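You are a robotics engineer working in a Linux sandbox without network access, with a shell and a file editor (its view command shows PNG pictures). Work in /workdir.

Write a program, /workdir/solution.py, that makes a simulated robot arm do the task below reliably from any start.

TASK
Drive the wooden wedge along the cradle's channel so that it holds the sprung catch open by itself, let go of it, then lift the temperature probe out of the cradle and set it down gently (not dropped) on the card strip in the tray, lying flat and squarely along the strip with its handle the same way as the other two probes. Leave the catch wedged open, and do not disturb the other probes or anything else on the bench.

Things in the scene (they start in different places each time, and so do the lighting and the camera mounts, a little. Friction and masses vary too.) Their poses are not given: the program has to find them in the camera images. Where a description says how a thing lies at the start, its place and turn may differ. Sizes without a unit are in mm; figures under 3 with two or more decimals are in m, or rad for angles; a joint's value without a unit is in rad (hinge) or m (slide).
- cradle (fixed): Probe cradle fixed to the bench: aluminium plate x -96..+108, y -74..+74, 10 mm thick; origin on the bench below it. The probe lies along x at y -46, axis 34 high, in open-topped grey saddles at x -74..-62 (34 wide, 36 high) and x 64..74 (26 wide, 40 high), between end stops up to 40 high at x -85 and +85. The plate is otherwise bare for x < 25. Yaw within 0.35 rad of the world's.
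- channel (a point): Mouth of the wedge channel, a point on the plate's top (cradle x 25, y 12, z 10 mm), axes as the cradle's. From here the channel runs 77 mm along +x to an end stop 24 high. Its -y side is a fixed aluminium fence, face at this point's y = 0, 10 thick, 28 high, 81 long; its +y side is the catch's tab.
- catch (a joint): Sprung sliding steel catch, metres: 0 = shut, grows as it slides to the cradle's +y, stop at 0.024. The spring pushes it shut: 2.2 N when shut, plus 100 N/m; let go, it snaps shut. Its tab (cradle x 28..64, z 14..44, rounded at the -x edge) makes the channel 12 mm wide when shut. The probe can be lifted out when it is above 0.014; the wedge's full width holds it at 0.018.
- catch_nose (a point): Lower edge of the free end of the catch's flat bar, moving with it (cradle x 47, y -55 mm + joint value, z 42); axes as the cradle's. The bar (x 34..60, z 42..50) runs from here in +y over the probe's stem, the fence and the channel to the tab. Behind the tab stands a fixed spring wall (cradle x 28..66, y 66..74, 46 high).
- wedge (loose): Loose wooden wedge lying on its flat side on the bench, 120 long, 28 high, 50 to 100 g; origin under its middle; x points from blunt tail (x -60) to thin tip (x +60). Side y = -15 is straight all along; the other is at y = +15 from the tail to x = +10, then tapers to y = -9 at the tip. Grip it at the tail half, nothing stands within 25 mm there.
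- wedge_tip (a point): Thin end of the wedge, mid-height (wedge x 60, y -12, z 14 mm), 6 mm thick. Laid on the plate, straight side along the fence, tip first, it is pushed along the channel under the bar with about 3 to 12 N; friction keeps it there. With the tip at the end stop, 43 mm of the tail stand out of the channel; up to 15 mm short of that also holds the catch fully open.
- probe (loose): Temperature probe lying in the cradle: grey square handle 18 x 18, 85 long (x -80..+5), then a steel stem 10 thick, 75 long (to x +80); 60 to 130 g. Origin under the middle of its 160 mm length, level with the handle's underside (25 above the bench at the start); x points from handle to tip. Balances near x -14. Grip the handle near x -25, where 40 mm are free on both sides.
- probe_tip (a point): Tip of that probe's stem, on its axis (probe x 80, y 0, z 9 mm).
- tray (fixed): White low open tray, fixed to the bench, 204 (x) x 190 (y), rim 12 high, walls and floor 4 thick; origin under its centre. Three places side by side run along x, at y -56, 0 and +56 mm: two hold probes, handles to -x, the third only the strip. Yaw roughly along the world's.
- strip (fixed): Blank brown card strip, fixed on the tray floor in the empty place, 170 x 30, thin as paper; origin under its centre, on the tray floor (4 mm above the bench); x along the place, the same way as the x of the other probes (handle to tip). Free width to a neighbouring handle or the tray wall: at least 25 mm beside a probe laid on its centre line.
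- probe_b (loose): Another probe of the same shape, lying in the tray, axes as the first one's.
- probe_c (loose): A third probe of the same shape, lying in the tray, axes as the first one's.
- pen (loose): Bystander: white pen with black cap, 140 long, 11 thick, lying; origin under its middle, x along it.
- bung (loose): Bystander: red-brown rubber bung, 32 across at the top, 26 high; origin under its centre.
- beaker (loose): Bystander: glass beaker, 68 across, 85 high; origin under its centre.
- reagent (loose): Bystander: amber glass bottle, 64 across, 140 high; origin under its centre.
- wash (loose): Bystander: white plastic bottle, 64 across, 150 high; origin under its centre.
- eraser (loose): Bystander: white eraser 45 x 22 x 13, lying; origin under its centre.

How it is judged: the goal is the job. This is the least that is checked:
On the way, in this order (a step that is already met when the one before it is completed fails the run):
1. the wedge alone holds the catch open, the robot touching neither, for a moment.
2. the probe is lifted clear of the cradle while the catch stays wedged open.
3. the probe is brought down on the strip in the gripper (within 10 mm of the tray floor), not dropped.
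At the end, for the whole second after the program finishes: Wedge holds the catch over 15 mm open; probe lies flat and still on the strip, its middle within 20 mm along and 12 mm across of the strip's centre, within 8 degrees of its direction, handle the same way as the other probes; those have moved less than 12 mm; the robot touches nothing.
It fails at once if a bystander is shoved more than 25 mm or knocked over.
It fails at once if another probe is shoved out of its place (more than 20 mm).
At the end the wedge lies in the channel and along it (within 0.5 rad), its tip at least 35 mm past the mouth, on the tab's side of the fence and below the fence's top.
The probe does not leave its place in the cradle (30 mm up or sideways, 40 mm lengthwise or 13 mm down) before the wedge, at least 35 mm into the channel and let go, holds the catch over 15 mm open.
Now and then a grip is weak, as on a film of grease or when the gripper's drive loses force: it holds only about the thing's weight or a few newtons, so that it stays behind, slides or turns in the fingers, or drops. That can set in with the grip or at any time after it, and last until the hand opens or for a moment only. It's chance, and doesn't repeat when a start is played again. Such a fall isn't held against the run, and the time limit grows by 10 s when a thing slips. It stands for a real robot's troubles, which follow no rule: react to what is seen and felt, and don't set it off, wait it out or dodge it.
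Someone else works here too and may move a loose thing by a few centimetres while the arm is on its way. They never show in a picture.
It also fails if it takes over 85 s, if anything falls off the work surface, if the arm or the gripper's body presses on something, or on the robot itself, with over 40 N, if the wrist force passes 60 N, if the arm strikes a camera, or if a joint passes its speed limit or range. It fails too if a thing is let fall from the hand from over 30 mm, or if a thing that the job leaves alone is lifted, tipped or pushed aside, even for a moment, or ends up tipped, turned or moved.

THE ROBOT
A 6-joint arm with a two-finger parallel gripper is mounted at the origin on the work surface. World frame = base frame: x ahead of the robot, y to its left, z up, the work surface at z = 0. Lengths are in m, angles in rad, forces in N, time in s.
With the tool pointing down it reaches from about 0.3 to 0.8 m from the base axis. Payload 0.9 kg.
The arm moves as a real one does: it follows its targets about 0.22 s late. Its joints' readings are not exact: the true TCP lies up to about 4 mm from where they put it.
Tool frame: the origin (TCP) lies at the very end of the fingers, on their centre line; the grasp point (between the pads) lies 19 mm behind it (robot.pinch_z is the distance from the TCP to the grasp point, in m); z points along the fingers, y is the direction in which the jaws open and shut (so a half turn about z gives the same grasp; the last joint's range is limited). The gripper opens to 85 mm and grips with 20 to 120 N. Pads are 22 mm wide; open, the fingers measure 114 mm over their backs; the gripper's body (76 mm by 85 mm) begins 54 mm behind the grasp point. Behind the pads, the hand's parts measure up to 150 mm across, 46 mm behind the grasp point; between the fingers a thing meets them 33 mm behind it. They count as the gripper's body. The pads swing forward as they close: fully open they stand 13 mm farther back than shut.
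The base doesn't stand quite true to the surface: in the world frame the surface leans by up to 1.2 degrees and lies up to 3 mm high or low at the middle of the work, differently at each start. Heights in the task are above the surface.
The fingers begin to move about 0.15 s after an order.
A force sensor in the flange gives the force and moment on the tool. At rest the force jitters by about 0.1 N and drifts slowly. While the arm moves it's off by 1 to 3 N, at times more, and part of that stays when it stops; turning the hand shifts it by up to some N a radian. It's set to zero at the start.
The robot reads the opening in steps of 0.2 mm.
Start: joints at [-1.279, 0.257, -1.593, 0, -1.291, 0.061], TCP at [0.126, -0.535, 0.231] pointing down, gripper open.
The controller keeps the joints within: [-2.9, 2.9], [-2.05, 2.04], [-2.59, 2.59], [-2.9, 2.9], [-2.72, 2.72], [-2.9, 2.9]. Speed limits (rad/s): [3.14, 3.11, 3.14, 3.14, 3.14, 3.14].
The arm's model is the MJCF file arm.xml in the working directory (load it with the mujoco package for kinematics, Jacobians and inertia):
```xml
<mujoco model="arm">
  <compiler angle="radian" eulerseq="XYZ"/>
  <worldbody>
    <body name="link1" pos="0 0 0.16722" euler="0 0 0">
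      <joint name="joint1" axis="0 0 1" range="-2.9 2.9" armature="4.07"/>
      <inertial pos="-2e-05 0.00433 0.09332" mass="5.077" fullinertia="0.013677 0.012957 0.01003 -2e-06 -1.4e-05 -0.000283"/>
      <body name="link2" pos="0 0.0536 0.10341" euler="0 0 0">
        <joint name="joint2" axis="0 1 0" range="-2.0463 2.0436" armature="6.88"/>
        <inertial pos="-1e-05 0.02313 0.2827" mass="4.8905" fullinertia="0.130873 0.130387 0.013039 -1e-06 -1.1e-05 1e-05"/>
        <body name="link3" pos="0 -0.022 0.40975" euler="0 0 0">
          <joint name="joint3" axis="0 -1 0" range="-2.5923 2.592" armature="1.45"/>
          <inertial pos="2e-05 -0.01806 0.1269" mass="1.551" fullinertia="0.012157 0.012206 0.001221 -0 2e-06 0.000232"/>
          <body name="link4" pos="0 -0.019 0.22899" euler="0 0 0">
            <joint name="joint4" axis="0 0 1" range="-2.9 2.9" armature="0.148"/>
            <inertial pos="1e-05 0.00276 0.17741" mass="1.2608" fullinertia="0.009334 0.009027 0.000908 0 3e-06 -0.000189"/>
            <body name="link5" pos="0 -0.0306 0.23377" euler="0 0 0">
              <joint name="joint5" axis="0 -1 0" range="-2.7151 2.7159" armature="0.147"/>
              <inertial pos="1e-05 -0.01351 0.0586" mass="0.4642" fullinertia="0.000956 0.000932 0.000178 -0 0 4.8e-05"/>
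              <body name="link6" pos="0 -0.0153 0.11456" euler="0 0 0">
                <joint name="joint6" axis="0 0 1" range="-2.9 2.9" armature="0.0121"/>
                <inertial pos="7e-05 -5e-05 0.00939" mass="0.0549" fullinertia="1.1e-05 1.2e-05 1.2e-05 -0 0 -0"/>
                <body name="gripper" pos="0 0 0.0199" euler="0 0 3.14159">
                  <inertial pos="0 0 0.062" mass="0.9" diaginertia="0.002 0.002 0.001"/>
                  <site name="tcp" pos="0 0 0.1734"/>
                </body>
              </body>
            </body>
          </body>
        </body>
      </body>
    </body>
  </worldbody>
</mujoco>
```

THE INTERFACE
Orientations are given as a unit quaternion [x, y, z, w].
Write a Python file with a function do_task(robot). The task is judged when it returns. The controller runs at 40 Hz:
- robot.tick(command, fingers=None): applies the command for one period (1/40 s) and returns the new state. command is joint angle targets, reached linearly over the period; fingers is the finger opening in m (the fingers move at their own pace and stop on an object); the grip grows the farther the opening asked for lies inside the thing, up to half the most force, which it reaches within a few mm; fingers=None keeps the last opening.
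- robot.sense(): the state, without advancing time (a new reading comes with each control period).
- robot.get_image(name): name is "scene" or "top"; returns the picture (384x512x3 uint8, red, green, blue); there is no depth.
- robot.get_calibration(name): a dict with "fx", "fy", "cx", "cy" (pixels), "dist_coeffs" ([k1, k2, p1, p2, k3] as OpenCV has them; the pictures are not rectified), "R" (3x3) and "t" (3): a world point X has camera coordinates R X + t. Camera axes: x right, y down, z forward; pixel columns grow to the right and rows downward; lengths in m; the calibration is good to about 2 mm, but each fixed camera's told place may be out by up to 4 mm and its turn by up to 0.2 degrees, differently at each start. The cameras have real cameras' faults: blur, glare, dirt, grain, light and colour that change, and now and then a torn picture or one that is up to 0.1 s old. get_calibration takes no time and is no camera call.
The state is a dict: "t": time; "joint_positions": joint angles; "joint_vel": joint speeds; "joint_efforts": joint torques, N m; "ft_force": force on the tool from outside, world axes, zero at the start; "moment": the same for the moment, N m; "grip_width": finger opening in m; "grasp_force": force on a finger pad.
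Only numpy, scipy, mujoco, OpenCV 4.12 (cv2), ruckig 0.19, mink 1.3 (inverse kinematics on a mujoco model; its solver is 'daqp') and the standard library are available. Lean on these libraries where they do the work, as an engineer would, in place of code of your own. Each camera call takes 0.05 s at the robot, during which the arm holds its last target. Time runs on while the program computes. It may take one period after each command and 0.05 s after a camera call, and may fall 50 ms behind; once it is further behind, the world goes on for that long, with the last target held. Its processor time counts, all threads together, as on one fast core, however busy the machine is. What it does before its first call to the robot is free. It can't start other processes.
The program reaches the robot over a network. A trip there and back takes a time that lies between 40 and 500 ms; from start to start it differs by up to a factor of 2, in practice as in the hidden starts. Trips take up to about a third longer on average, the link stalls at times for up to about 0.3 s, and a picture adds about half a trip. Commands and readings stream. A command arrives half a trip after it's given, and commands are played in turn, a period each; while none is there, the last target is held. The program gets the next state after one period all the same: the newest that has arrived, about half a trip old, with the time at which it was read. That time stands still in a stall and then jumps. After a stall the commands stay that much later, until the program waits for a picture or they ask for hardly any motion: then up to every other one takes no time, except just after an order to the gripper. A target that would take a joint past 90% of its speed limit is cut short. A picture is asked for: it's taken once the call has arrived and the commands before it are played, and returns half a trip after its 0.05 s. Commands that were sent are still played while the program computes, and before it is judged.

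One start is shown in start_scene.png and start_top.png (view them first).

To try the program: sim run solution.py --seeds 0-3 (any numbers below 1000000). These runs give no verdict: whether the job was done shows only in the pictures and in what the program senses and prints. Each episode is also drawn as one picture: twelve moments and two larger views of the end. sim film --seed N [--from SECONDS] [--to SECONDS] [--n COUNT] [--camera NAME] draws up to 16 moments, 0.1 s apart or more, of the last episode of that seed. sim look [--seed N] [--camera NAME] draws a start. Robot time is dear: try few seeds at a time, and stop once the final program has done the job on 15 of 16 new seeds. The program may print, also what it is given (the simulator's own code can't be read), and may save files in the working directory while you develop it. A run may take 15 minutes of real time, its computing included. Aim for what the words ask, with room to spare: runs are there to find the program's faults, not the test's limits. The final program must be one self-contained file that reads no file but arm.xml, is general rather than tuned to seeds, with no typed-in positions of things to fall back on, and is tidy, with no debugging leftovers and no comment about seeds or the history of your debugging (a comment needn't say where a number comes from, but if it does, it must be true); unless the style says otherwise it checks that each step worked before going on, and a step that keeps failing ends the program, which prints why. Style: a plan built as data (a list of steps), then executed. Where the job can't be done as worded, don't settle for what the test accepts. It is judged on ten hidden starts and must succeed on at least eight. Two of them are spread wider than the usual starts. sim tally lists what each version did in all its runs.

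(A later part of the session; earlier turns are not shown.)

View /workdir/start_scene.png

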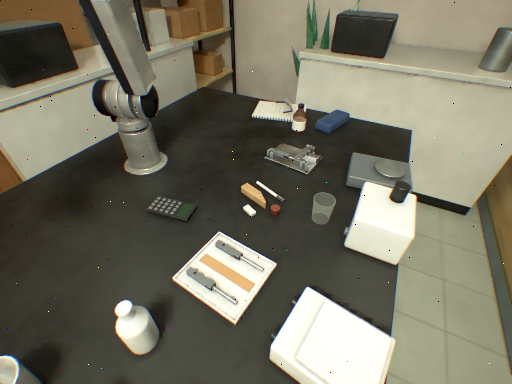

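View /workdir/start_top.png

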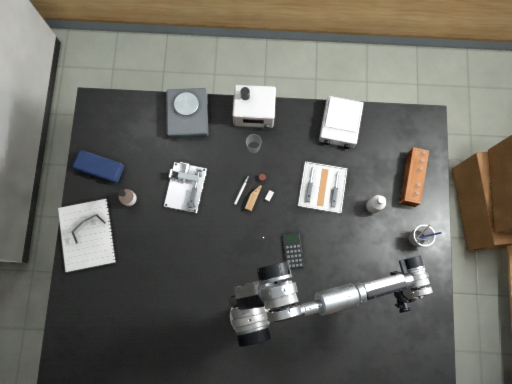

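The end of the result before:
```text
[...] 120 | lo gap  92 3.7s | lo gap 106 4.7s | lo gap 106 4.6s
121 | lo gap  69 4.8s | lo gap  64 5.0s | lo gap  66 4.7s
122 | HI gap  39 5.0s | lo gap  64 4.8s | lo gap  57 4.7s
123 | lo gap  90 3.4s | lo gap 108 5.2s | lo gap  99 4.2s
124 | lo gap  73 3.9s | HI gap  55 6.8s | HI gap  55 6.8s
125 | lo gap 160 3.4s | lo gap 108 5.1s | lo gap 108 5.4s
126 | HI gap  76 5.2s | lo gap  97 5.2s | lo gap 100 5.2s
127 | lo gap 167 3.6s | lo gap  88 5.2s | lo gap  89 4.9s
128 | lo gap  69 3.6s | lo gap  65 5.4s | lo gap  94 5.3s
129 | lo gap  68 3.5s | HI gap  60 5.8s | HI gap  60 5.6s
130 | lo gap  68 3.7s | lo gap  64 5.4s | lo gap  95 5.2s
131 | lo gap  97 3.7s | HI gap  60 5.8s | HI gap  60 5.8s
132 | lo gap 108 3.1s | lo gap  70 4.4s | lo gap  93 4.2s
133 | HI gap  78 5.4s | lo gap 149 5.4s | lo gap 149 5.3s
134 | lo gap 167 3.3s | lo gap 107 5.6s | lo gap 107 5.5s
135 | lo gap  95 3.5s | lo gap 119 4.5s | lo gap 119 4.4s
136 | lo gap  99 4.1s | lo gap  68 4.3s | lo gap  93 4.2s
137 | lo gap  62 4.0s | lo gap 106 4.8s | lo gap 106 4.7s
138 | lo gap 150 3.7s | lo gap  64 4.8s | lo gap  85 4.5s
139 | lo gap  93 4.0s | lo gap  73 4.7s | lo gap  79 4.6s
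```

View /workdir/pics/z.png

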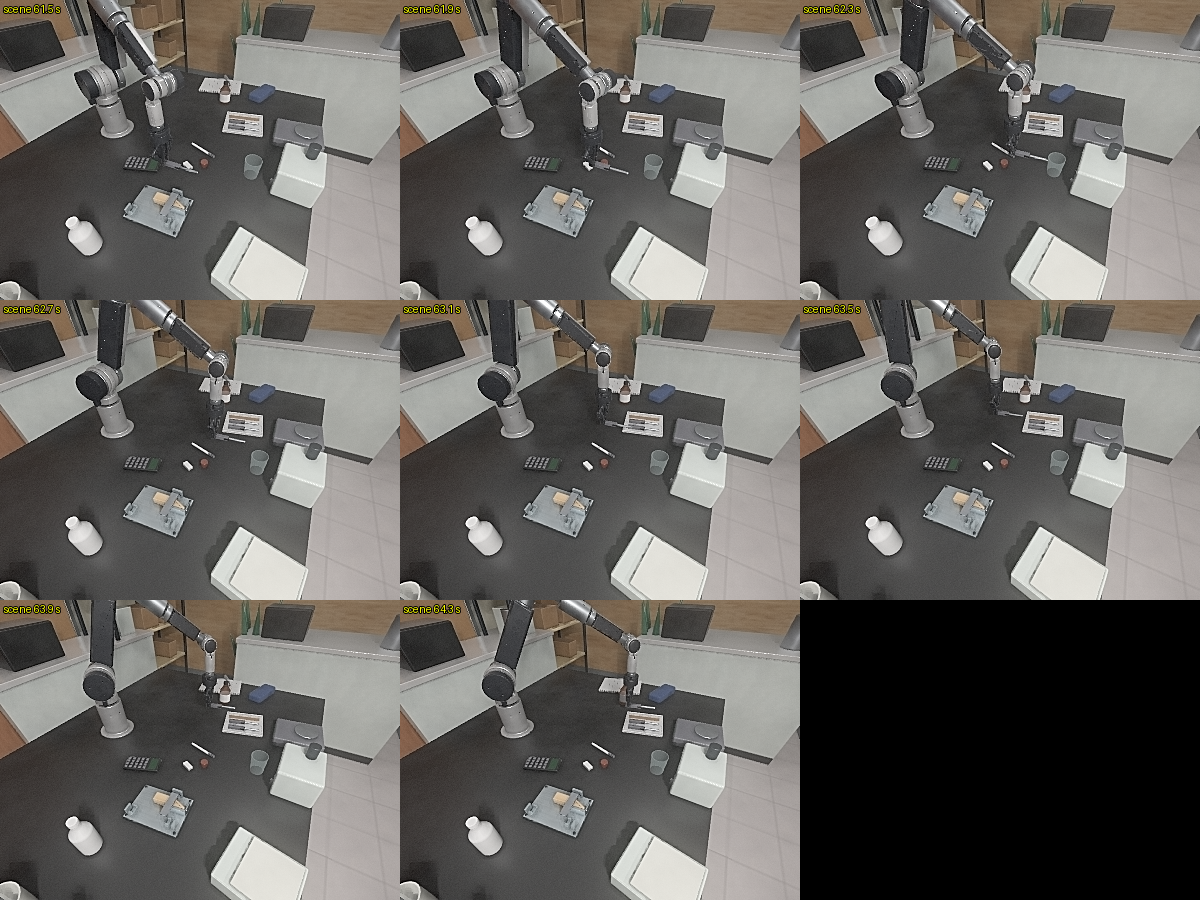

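```bash
cd /workdir; sed -n '/^# -* skills/,$p' solution.py
```

```bash
cd /workdir; wc -l solution.py; awk 'length>120{print FILENAME": "FNR": "length}' solution.py; grep -niE "seed|#D|debug" solution.py; python - <<'E'
import re,ast
s=open('solution.py').read()
names=set(re.findall(r'def (\w+)',s))|set(re.findall(r'\b[A-Z][A-Z_]{2,}\b',s))
print([n for n in names if len(re.findall(r'\b%s\b'%n,s))<2])
E
```

```text
# ---------------------------------------------------------------- skills

TRAVEL_HEIGHT = 0.185                    # fingertips above the tallest bottle
LOW_CARRY, HIGH_CARRY = 0.062, 0.110     # a load's underside above the cradle, or above the beaker
TALL_CLEARANCE = 50 * MM                 # room that a low load and the hand keep from tall things
TRAVEL_SPEED, CARRY_SPEED, LIFT_SPEED = 0.55, 0.30, 0.12
WARY_SPEED, TOUCH_SPEED = 8 * MM, 4 * MM
TOUCH_FORCE = 3.0
SEARCH_STANDOFF = 0.24                   # how far aside the hand goes while a lost thing is looked for
FINGER_THICKNESS = 14.5 * MM

# Height over which a finger might meet a thing: one whose place the hand has confirmed, one that has
# only been seen, and one that may be propped up on something.
CONFIRMED, SEEN, PROPPED = 1 * MM, 5 * MM, 16 * MM

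# How a loose thing is held: places along it (the first is near its balance point), the fingertips'
# height above its underside, and the least and most room left between it and each open finger.
Load = namedtuple("Load", "name shape width height places fingertips margins")
WEDGE_LOAD = Load("wedge", WEDGE, WEDGE_WIDTH, WEDGE_HEIGHT, np.array([-11, -22, -34, -46]) * MM,
                  8 * MM, (8 * MM, 12 * MM))
PROBE_LOAD = Load("probe", PROBE, HANDLE_WIDTH, HANDLE_WIDTH, np.array([-16, -30, -45, -60]) * MM,
                  3 * MM, (5.5 * MM, 11 * MM))
DRIVE_PLACE = -40 * MM                   # keeps the pads out of the channel when the wedge is home

# Depths of the wedge's tip past the channel's mouth, and gaps between the wedge and the fence.
LAID_DEPTH, ENTERED_DEPTH = -13 * MM, 13 * MM
HOME_DEPTH, HOLDING_DEPTH = CHANNEL_LENGTH - 3 * MM, CHANNEL_LENGTH - 13 * MM
ENTRY_GAP, DRIVE_GAP = 3.5 * MM, 1.5 * MM
FLOAT_HEIGHT = 1.8 * MM


class Job:
    """What is known about the bench, and the skills that the plan's steps share."""

    def __init__(self, robot, model):
        self.robot, self.arm, self.rig = robot, Arm(robot, model), Rig(robot)
        self.first_views = self.wedged_views = self.views = None
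        self.obstacles = self.tall = None
        self.wedge = self.probe = None
        self.grasp = None                # the hand's pose in the frame of the thing it holds

    @property
    def cradle(self):
        return self.rig.poses["cradle"]

    @property
    def tray(self):
        return self.rig.poses["tray"]

    @property
    def seat(self):
        return offset(self.cradle, *PROBE_SEAT)

    @property
    def strip(self):
        return self.rig.poses["strip"]

    @property
    def along_channel(self):
        return self.rig.point(offset(self.cradle, x=1.0)) - self.rig.point(self.cradle)

    def in_channel(self, depth=0.0, gap=0.0):
        """The wedge's pose with its tip `depth` past the mouth and its side `gap` from the fence."""
        return offset(self.cradle, MOUTH_X + depth - WEDGE_TIP_X, FENCE_Y + gap + WEDGE_WIDTH / 2, PLATE_TOP)

    def on_fixtures(self, margin, xy=MAP_XY):
        return within(self.cradle, CRADLE[0], margin, xy) | within(self.tray, TRAY[0], margin, xy)

    def hand_for(self, pose):
        """The hand pose that goes with a pose of the grasped thing."""
        tcp = offset(pose, self.grasp.x, self.grasp.y, self.grasp.h, self.grasp.yaw)
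        bearing = np.arctan2(tcp.y, tcp.x)
        return np.r_[self.rig.point(tcp), bearing + wrap(tcp.yaw - bearing)]

    def held_pose(self, hand, h):
        """The pose, at height `h`, of the grasped thing that goes with a hand pose."""
        return offset(Pose(hand[0], hand[1], hand[3] - self.grasp.yaw, h), -self.grasp.x)

    def look(self, cameras=CAMERAS, shots=1):
        """Take pictures and mark the pixels in which the arm stands."""
        hand, jaw = self.arm.target, self.arm.state["grip_width"] / 2 / MM
        gripper = HAND + [box(-12, 12, jaw, jaw + 15, 0, 45), box(-12, 12, -jaw - 15, -jaw, 0, 45)]
        links, views = self.arm.link_points(), []
        for camera in reversed(cameras):    # the top camera last, when the arm has caught up
            pictures = [despeckle(self.robot.get_image(camera)) for _ in range(shots)]
            picture = np.sort(pictures, axis=0)[shots // 2] if shots > 1 else pictures[0]
            arm = np.zeros(picture.shape[:2], np.uint8)
            radii = 0.055 * self.rig.told[camera]["fx"] / np.linalg.norm(links - self.rig.centre[camera], axis=1)
            for (u, v), radius in zip(self.rig.project(camera, links).clip(-1e4, 1e4), radii):
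                cv2.circle(arm, (int(u), int(v)), int(radius), 1, -1)
            view = View(camera, picture, arm > 0)
            views.insert(0, self.hiding(view, gripper, Pose(hand[0], hand[1], hand[3], hand[2])))
        return views

    def hiding(self, view, shape, pose, grow=1):
        return view._replace(hidden=view.hidden | silhouette(self.rig, view, shape, pose, grow))

    def against_start(self, views):
        """The views with the first pictures as their backdrop."""
        first = {view.camera: view.picture for view in self.first_views}
        return [view._replace(backdrop=relit(first[view.camera], view.picture)) for view in views]

    def step_aside_and_look(self, spot, distance=0.16):
        """Rise and swing the hand to the left of a spot, out of both cameras' way."""
        start = self.arm.target
        above = at_height(start, TRAVEL_HEIGHT)
        x, y = turn2d(distance / np.linalg.norm(spot[:2])) @ spot[:2]
        bearing = np.arctan2(y, x)
        aside = np.array([x, y, TRAVEL_HEIGHT, np.clip(start[3], bearing - 2.5, bearing + 2.5)])
        self.arm.move((start + (above - start) / 6, LIFT_SPEED), (above, 0.4), (aside, TRAVEL_SPEED))
        self.views = self.look()

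    def locate_wedge(self, allowed):
        """Find the wedge in the latest views, somewhere in the `allowed` part of the map."""
        rig, uprights = self.rig, [part for part in LOADED_CRADLE if part.layer >= 1]
        views = [self.hiding(self.hiding(view, STRIP, self.strip), uprights, self.cradle, grow=0)
                 for view in self.views]
        rough, score = search(wood_map(rig, views, 25 * MM), WEDGE, np.arange(48) * np.pi / 24, allowed)
        if score < 0.1:
            raise StepFailed("the wedge is not to be seen")
        if within(self.cradle, CRADLE[0], xy=rough[:2]):
            rough = rough._replace(h=PLATE_TOP)
        starts = [rough, offset(rough, -10 * MM, -3 * MM, yaw=np.pi)]
        if self.on_fixtures(30 * MM, rough[:2]):
            # Here only colour tells the wedge from what is around it, and the bar may hide its middle.
            views = [wood_view(view) for view in views]
            in_channel = [self.in_channel(depth * MM, DRIVE_GAP) for depth in range(-20, 80, 6)]
            starts.append(best_start(rig, views, WEDGE, in_channel))
        pose = best_fit(rig, views, WEDGE, starts, {"top": 0.65, "scene": 0.55})
        if pose is None:
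            raise StepFailed("the wedge is not to be seen lying flat")
        return pose

    def tie_to_hand(self, name, seen, laid):
        """Correct the cameras by a thing seen close to where the hand laid it; returns its pose."""
        error = relative(seen, laid)
        if abs(error.y) > 12 * MM or abs(error.yaw) > 0.06:
            return seen
        self.rig.add_landmark(name, {"top": seen._replace(yaw=laid.yaw)})
        self.rig.add_line(name, laid)
        self.rig.solve()
        return self.rig.poses[name]

    def still_there(self, load, pose):
        """Whether the scene camera, looking under the hand, sees a thing as it did in the latest views."""
        before, (now,) = self.views[1], self.look(["scene"])
        before, now = map(wood_view, (before, now)) if load is WEDGE_LOAD else self.against_start([before, now])
        hidden = before.hidden | now.hidden
        (old, old_match), (new, new_match) = (refine(self.rig, [view._replace(hidden=hidden)], load.shape, pose)
                                              for view in (before, now))
        moved = relative(new, old)
        return (new_match > old_match - 0.3 and abs(moved.x) < 7 * MM and abs(moved.y) < 4 * MM
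                and abs(moved.yaw) < 0.1)

    def locate_probe(self, last):
        """Find the probe near its `last` pose, by what has changed outside its seat; None if nowhere."""
        rig, views, changes = self.rig, [], []
        for view, first, wedged in zip(self.against_start(self.views), self.first_views, self.wedged_views):
            at_cradle = silhouette(rig, view, LOADED_CRADLE, self.cradle, grow=3) & ~wedged.hidden
            view.backdrop[at_cradle] = relit(wedged.picture, view.picture)[at_cradle]
            views.append(self.hiding(view, PROBE, self.seat, grow=0))
            changes.append(np.minimum(change(view, first.picture), change(view, wedged.picture)) * ~views[-1].hidden)
        on_plate, fits = within(self.cradle, CRADLE[0], 5 * MM), []
        for h, region in ((0.0, ~self.on_fixtures(0.0)), (TRAY_FLOOR, within(self.tray, TRAY[0])),
                          (PLATE_TOP, self.on_fixtures(10 * MM)), (22 * MM, on_plate), (36 * MM, on_plate)):
            allowed = region & near(last, 0.12) & MAP_IN_REACH
            if not allowed.any():
                continue
            top, scene = (rig.sample(camera, changed, MAP_XY, h + HANDLE_WIDTH / 2)
                          for camera, changed in zip(CAMERAS, changes))
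            rough, score = search(top * (1 + scene) / 2, PROBE, last.yaw + np.arange(-12, 13) * 0.1, allowed, h)
            if score > 0.18:
                starts = [offset(rough, x * MM, y * MM) for x in (-20, 0, 20) for y in (-6, 0, 6)]
                fits.append(refine(rig, views, PROBE, best_start(rig, views, PROBE, starts)))
        pose, match = max(fits, key=lambda fit: fit[1], default=(None, 0.0))
        return pose if match > 0.25 else None

    def plan_grasp(self, load, pose):
        """The place along a thing with most room for the fingers, and that room beside the thing."""
        top = self.views[0]
        itself = silhouette(self.rig, top, load.shape, pose, grow=2).astype(np.float32)
        others = clutter_map(self.rig, top, PLATE_TOP) & (self.rig.sample("top", itself, MAP_XY, PLATE_TOP) < 0.5)
        along, across = ((MAP_XY[others] - pose[:2]) @ turn2d(pose.yaw)).T
        rooms = np.array([np.min(abs(across[abs(along - place) < 15 * MM]), initial=1.0) - load.width / 2
                          for place in load.places])
        best = np.argmax(np.minimum(rooms, 26 * MM) + 0.2 * load.places)
        return load.places[best], rooms[best]

    def may_be_propped(self, load, pose):
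        """Whether a thing lies across something else, or over the plate's edge, and so may not be level."""
        under = np.any([within(pose, part, -2 * MM) for part in load.shape], axis=0)
        on_plate = within(self.cradle, CRADLE[0])[under].mean()
        return self.obstacles[under].sum() > 3 or 0.02 < on_plate < 0.8

    def straddle(self, load, pose, place, room, fingertips, doubt, recheck=True):
        """Bring the open fingers down around a thing, slowly within `doubt` of the height of its top."""
        arm = self.arm
        facing_base = abs(wrap(pose.yaw - np.arctan2(pose.y, pose.x))) > 2.7
        self.grasp = Pose(place, 0.0, np.pi * facing_base, fingertips)
        goal, depth, clear = self.hand_for(pose), load.height - fingertips, max(doubt, 17 * MM)
        arm.opening = load.width + 2 * np.clip((room - FINGER_THICKNESS) / 2, *load.margins)
        arm.move((at_height(goal, TRAVEL_HEIGHT), TRAVEL_SPEED), (raised(goal, depth + clear), 0.3))
        arm.settle(2.5 * MM)
        if recheck and not any(self.still_there(load, pose) for _ in range(2)):
            raise StepFailed(f"the {load.name} has been moved")
        inside = min(doubt + 2 * MM, depth)
        stages = [(clear - doubt, 0.04), (doubt + inside, WARY_SPEED), (depth - inside, 0.025)]
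        contact = arm.feel(-UP, stages, 2 * TOUCH_FORCE, arm.force())
        if contact is not None:
            if doubt < PROPPED and contact[2] - goal[2] > depth / 2:
                raise StepFailed("a finger came down on something")
            arm.move((raised(arm.target, 4 * MM), LIFT_SPEED), ease=0.2)
        arm.settle()

    def carry(self, load, goal):
        """Bring the held thing to just above `goal`, low and over bare bench in case it should fall."""
        arm, start, end = self.arm, self.arm.target, self.hand_for(goal)
        outline = shifted(load.shape, -self.grasp.x, 0, 0)
        yaws = np.linspace(start[3], end[3], 9) - self.grasp.yaw
        swept, swept_with_hand = (sum(footprint(shape, yaw, 38) for yaw in yaws) for shape in (outline, outline + HAND))
        collides = cv2.filter2D(self.tall.astype(np.float32), -1, swept_with_hand) > 0.5
        clearance = cv2.distanceTransform((~collides).astype(np.uint8), cv2.DIST_L2, 3) * MAP_STEP
        cost = 1 + 40 * cv2.filter2D(blur(self.obstacles.astype(np.float32), 1.5), -1, swept / swept.sum())
        cost += 200 * collides + 300 * np.maximum(1.3 * TALL_CLEARANCE - clearance, 0)
        cost += 200 * np.maximum(abs(np.linalg.norm(MAP_XY, axis=-1) - 0.53) - 0.17, 0)    # keep within easy reach
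        route = plan_route(cost, start[:2], end[:2])

        rows, columns = np.round((route - MAP_XY[0, 0]) / MAP_STEP).astype(int).T
        height = self.grasp.h + (LOW_CARRY if clearance[rows, columns].min() > TALL_CLEARANCE else HIGH_CARRY)
        covered = np.r_[0, np.cumsum(np.linalg.norm(np.diff(route, axis=0), axis=1) + 1e-6)]
        hands = np.c_[self.rig.above_bench(route, height), start[3] + (end[3] - start[3]) * covered / covered[-1]]
        arm.move((hands[0], LIFT_SPEED))
        arm.move(*((hand, CARRY_SPEED) for hand in hands[1:]), ease=0.5)
        arm.move((raised(end, 18 * MM), 0.08))
        arm.settle()

    def set_down(self, goal, open_by):
        """Lower the held thing until it rests on something, and let go."""
        arm, end, unloaded = self.arm, self.hand_for(goal), self.arm.force()
        stages = [(arm.target[2] - end[2] - 5 * MM, WARY_SPEED), (15 * MM + self.grasp.h, TOUCH_SPEED)]
        contact = arm.feel(-UP, stages, TOUCH_FORCE, unloaded)
        if contact is None:
            raise StepFailed("nothing was felt underneath")
        if contact[2] - end[2] > 5 * MM:
            # It may have tipped in the fingers and met the surface with one end: press it level.
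            arm.feel(-UP, [(contact[2] - end[2] + 3 * MM, TOUCH_SPEED)], 18.0, unloaded)
        arm.release(arm.state["grip_width"] + open_by)

    def let_go(self):
        """After a failed step, open the fingers just enough to be free of the thing."""
        if self.arm.opening is not None and self.arm.opening < self.arm.state["grip_width"] - MM:
            self.arm.release(self.arm.state["grip_width"] + 12 * MM)


# ---------------------------------------------------------------- steps

def survey(job):
    """Find cradle, tray and wedge, and use them to bring the two cameras into agreement."""
    rig = job.rig
    job.first_views = job.views = top, scene = job.look(shots=3)

    def sight(name, shape, rough):
        from_top, match = refine(rig, [top], shape, rough)
        if match < 0.45:
            raise StepFailed(f"what was taken for the {name} does not look like it")
        sightings = {"top": from_top}
        from_scene, match = refine_around(rig, [scene], shape, from_top)
        if match > 0.4:
            sightings["scene"] = from_scene
        rig.add_landmark(name, sightings)

    cradle, tray, free_place = find_fixtures(rig, job.views)
    sight("cradle", LOADED_CRADLE, cradle)
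    sight("tray", loaded_tray(free_place), tray)
    place = offset(job.tray, y=free_place, h=TRAY_FLOOR)
    strip = best_fit(rig, [tint_view(top)], STRIP, [place], {"top": 0.7}) or place
    rig.add_landmark("strip", {"top": strip._replace(yaw=place.yaw)})
    rig.solve()
    sight("wedge", WEDGE, job.locate_wedge(MAP_IN_REACH & ~job.on_fixtures(0.0)))
    rig.solve()
    job.wedge = rig.poses["wedge"]

    job.obstacles = clutter_map(rig, top, PLATE_TOP) & ~job.on_fixtures(10 * MM)
    job.obstacles &= ~within(job.wedge, WEDGE[0], 12 * MM)
    for pose, shape in ((job.cradle, LOADED_CRADLE), (job.tray, loaded_tray(free_place))):
        job.obstacles |= np.any([within(pose, part, 2 * MM) for part in shape if part.layer >= 1], axis=0)

    # Only a tall thing fills the whole column above a spot in both cameras.
    column = np.all([clutter_map(rig, scene, h) for h in np.linspace(0.01, 0.07, 6)], axis=0)
    column &= clutter_map(rig, top, 0.06) & ~job.on_fixtures(10 * MM) & ~within(job.wedge, WEDGE[0], 15 * MM)
    job.tall = cv2.medianBlur(column.astype(np.uint8), 5) > 0


def find_wedge(job):
    job.step_aside_and_look(job.wedge, SEARCH_STANDOFF)
    job.wedge = job.locate_wedge(MAP_IN_REACH & near(job.wedge, 0.25))


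def grip_wedge(arm):
    arm.grip(WEDGE_WIDTH)
    if arm.state["grip_width"] < WEDGE_HEIGHT - 0.6 * MM:
        raise StepFailed("the wedge feels too narrow: it has rolled onto its side")


def pick_wedge(job):
    place, room = job.plan_grasp(WEDGE_LOAD, job.wedge)
    # Where the pen or the eraser lies close, the fingertips stay above it.
    fingertips = WEDGE_LOAD.fingertips if room > 24 * MM else 16 * MM
    doubt = PROPPED if job.may_be_propped(WEDGE_LOAD, job.wedge) else SEEN
    job.straddle(WEDGE_LOAD, job.wedge, place, room, fingertips, doubt)
    grip_wedge(job.arm)


def lay_wedge(job):
    goal = job.in_channel(LAID_DEPTH, ENTRY_GAP)
    try:
        job.carry(WEDGE_LOAD, goal)
        job.set_down(goal, open_by=15 * MM)
    finally:
        job.wedge = job.held_pose(job.arm.last_held, goal.h)


def sight_wedge(job):
    """See where the wedge was laid: the hand knows that too, which ties the cameras to the hand."""
    job.step_aside_and_look(job.wedge)
    job.wedge = job.tie_to_hand("laid wedge", job.locate_wedge(near(job.wedge, 0.08)), job.wedge)
    if not wedge_lined_up(job):
        raise StepFailed("the wedge does not lie before the channel")


def reach_wedge_tail(job):
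    doubt = CONFIRMED if job.rig.lines else SEEN
    job.straddle(WEDGE_LOAD, job.wedge, DRIVE_PLACE, 33 * MM, WEDGE_LOAD.fingertips, doubt)


def feel_plate(job):
    """Touch the plate with the open fingers, either side of the wedge, to learn its height."""
    arm = job.arm
    contact = arm.feel(-UP, [(24 * MM, TOUCH_SPEED)], TOUCH_FORCE, arm.force())
    if contact is None:
        raise StepFailed("the plate was not felt")
    pads_back = 13 * MM * (arm.opening / (85 * MM)) ** 3
    point = contact[:3] + UP * pads_back
    if abs(point[2] - job.rig.above_bench(point[:2], PLATE_TOP)[2]) > 12 * MM:
        raise StepFailed("the fingers met something other than the plate")
    job.rig.add_height(point, PLATE_TOP)
    job.rig.solve()
    arm.move((job.hand_for(job.wedge), LIFT_SPEED), ease=0.25)
    arm.settle()


def floating(job, depth, gap):
    """The hand pose that holds the wedge clear of the plate below and the bar above."""
    return raised(job.hand_for(job.in_channel(depth, gap)), FLOAT_HEIGHT)


def wedge_in_hand(job, hand):
    """The depth and gap of the held wedge at a hand pose."""
    return relative(job.held_pose(hand, PLATE_TOP), job.in_channel())[:2]


def float_wedge(job, depth, gap):
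    """Lift the wedge free, bring it down to floating height, and return the unloaded force reading."""
    _, present_gap = wedge_in_hand(job, job.arm.target)
    job.arm.move((raised(floating(job, depth, present_gap), 2 * MM), 0.04),
                 (floating(job, depth, gap), 0.02), ease=0.25)
    job.arm.wait(0.45)
    return job.arm.force()


def renew_weak_grip(job):
    arm = job.arm
    if not arm.firm():
        depth, gap = wedge_in_hand(job, arm.target)
        arm.tick(raised(arm.target, -FLOAT_HEIGHT))
        arm.release(WEDGE_WIDTH + 12 * MM)
        grip_wedge(arm)
        float_wedge(job, depth, gap)


def enter_channel(job):
    """Grip the wedge, bring its tip into the channel, and feel where the fence is."""
    arm = job.arm
    grip_wedge(arm)
    depth, _ = wedge_in_hand(job, arm.target)
    if depth > ENTERED_DEPTH - 4 * MM:
        float_wedge(job, depth, DRIVE_GAP)
        return
    depth = min(depth, -6 * MM)
    for gap in ENTRY_GAP + np.array([0, 4, -4]) * MM:
        unloaded = float_wedge(job, depth, gap)
        if arm.feel(job.along_channel, [(ENTERED_DEPTH - depth, 10 * MM)], 7.0, unloaded) is None:
            break
    else:
        float_wedge(job, depth, ENTRY_GAP)
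        raise StepFailed("the tip does not find the channel")

    renew_weak_grip(job)
    contact = arm.feel(np.cross(job.along_channel, UP), [(9 * MM, 5 * MM)], TOUCH_FORCE, unloaded)
    if arm.firm():    # a weak grip gives way and would misplace the fence
        if contact is None:
            raise StepFailed("the fence was not felt")
        _, gap = wedge_in_hand(job, contact)
        job.rig.add_line("cradle", offset(job.cradle, y=gap))
        job.rig.solve()
    # Backing off only as far as the driving gap can leave the wedge pressed on the fence.
    depth, _ = wedge_in_hand(job, arm.target)
    arm.move((floating(job, depth, ENTRY_GAP + MM), 0.03), (floating(job, depth, DRIVE_GAP), 0.01), ease=0.15)


def drive_wedge(job):
    arm = job.arm
    renew_weak_grip(job)
    arm.wait(0.15)
    depth, _ = wedge_in_hand(job, arm.target)
    stages = [(HOLDING_DEPTH - depth, 22 * MM), (HOME_DEPTH - max(depth, HOLDING_DEPTH), 12 * MM)]
    arm.feel(job.along_channel, stages, 20.0, arm.force(3))
    arm.settle()
    depth, _ = wedge_in_hand(job, arm.measured())
    arm.release(WEDGE_WIDTH + 16 * MM)
    if depth < HOLDING_DEPTH:
        raise StepFailed("the wedge jammed")


def see_wedge_home(job):
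    job.wedge = job.locate_wedge(near(job.in_channel(CHANNEL_LENGTH / 2), 0.07))
    if not wedge_home(job):
        raise StepFailed("the wedge is not far enough in the channel")


def check_wedge(job):
    job.step_aside_and_look(job.arm.target)
    see_wedge_home(job)


def recheck_wedge(job):
    try:
        see_wedge_home(job)
    except StepFailed:    # the arm may have been in the way
        job.step_aside_and_look(job.wedge)
        see_wedge_home(job)


def find_probe(job):
    """Until the hand has been at it the probe is in its seat; after that it is looked for."""
    if job.probe is None:
        job.wedged_views, job.probe = job.views, job.seat
        return
    job.step_aside_and_look(job.probe, SEARCH_STANDOFF)
    found = job.locate_probe(job.probe)
    if found is None and not within(job.cradle, CRADLE[0], 30 * MM, job.probe[:2]):
        raise StepFailed("the probe is not to be seen")
    job.probe = found or job.seat


def pick_probe(job):
    seated = job.probe == job.seat
    if seated:
        place, room = PROBE_LOAD.places[0], 40 * MM
        doubt = CONFIRMED if job.views is job.wedged_views else PROPPED
    else:
        place, room = job.plan_grasp(PROBE_LOAD, job.probe)
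        doubt = PROPPED if job.may_be_propped(PROBE_LOAD, job.probe) else SEEN
    job.straddle(PROBE_LOAD, job.probe, place, room, PROBE_LOAD.fingertips, doubt, recheck=not seated)
    job.arm.grip(HANDLE_WIDTH)


def lay_probe(job):
    try:
        job.carry(PROBE_LOAD, job.strip)
        job.set_down(job.strip, open_by=10 * MM)
    finally:
        job.probe = job.held_pose(job.arm.last_held, TRAY_FLOOR)


def check_probe(job):
    job.step_aside_and_look(job.strip)
    views = [tint_view(view) for view in job.against_start(job.views)]
    starts = [offset(job.strip, y=y * MM, yaw=yaw) for y in (-6, 0, 6) for yaw in (0.0, np.pi)]
    seen = best_fit(job.rig, views, PROBE, starts, {"top": 0.7, "scene": 0.5})
    if seen is None:
        raise StepFailed("the probe is not to be seen on the strip")
    error = relative(seen, job.strip)
    if abs(error.x) > 14 * MM or abs(error.y) > 8 * MM or abs(error.yaw) > 0.09:
        job.probe = job.tie_to_hand("laid probe", seen, job.probe)
        raise StepFailed("the probe does not lie squarely on the strip")


def wedge_just_surveyed(job):
    return job.grasp is None


def wedge_not_just_laid(job):
    return job.arm.target[2] > LOW_CARRY


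def plate_not_needed(job):
    return bool(job.rig.heights) or wedge_home(job)


def wedge_lined_up(job):
    wedge = relative(job.wedge, job.in_channel(gap=ENTRY_GAP))
    return -35 * MM < wedge.x < CHANNEL_LENGTH + 8 * MM and abs(wedge.y) < 12 * MM and abs(wedge.yaw) < 0.2


def wedge_home(job):
    return wedge_lined_up(job) and relative(job.wedge, job.in_channel()).x > HOLDING_DEPTH


# ---------------------------------------------------------------- the plan

# A step's action checks its own result and raises StepFailed; the plan then resumes at the step
# whose action is `resume_at`. A step is passed over while its `skip_if` holds.
Step = namedtuple("Step", "name action resume_at skip_if", defaults=[None])

PLAN = [
    Step("survey the bench", survey, survey),
    Step("find the wedge", find_wedge, find_wedge, wedge_just_surveyed),
    Step("pick up the wedge", pick_wedge, find_wedge, wedge_lined_up),
    Step("lay the wedge before the channel", lay_wedge, find_wedge, wedge_lined_up),
    Step("sight the wedge", sight_wedge, find_wedge, wedge_not_just_laid),
    Step("reach for the wedge's tail", reach_wedge_tail, find_wedge, wedge_home),
    Step("feel the plate", feel_plate, find_wedge, plate_not_needed),
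    Step("enter the channel", enter_channel, find_wedge, wedge_home),
    Step("drive the wedge home", drive_wedge, find_wedge, wedge_home),
    Step("check that the wedge holds", check_wedge, find_wedge),
    Step("find the probe", find_probe, find_probe),
    Step("pick up the probe", pick_probe, find_probe),
    Step("lay the probe on the strip", lay_probe, find_probe),
    Step("check the probe", check_probe, find_probe),
    Step("check that the wedge still holds", recheck_wedge, recheck_wedge),
]
MOST_FAILURES = 4
TIME_LIMIT, TIME_PER_SLIP, SHORTEST_RETRY = 85.0, 10.0, 14.0


def execute(plan, job):
    failures, index, deadline = Counter(), 0, TIME_LIMIT
    while index < len(plan):
        step = plan[index]
        index += 1
        if step.skip_if and step.skip_if(job):
            continue
        try:
            step.action(job)
        except StepFailed as reason:
            print(f"{job.arm.state['t']:.1f} s: could not {step.name}: {reason}")
            job.let_go()
            failures[step.name] += 1
            if failures[step.name] == MOST_FAILURES:
                raise CannotGoOn(f"'{step.name}' failed {MOST_FAILURES} times: {reason}") from reason
            deadline += TIME_PER_SLIP * isinstance(reason, Slipped)
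            if job.arm.state["t"] + SHORTEST_RETRY > deadline:
                raise CannotGoOn(f"no time is left to {step.name} again") from reason
            index = [other.action for other in plan].index(step.resume_at)


def do_task(robot):
    job = Job(robot, mujoco.MjModel.from_xml_path("arm.xml"))
    try:
        execute(PLAN, job)
    except CannotGoOn as reason:
        print(f"Stopped: {reason}")
    else:
        print("Done: the catch is wedged open and the probe lies on the strip.")
```

```text
1207 solution.py
['BORDER_REPLICATE', 'do_task', 'MORPH_ELLIPSE', 'INTER_LINEAR', 'RGB', 'MORPH_TOPHAT', 'MORPH_OPEN']
```

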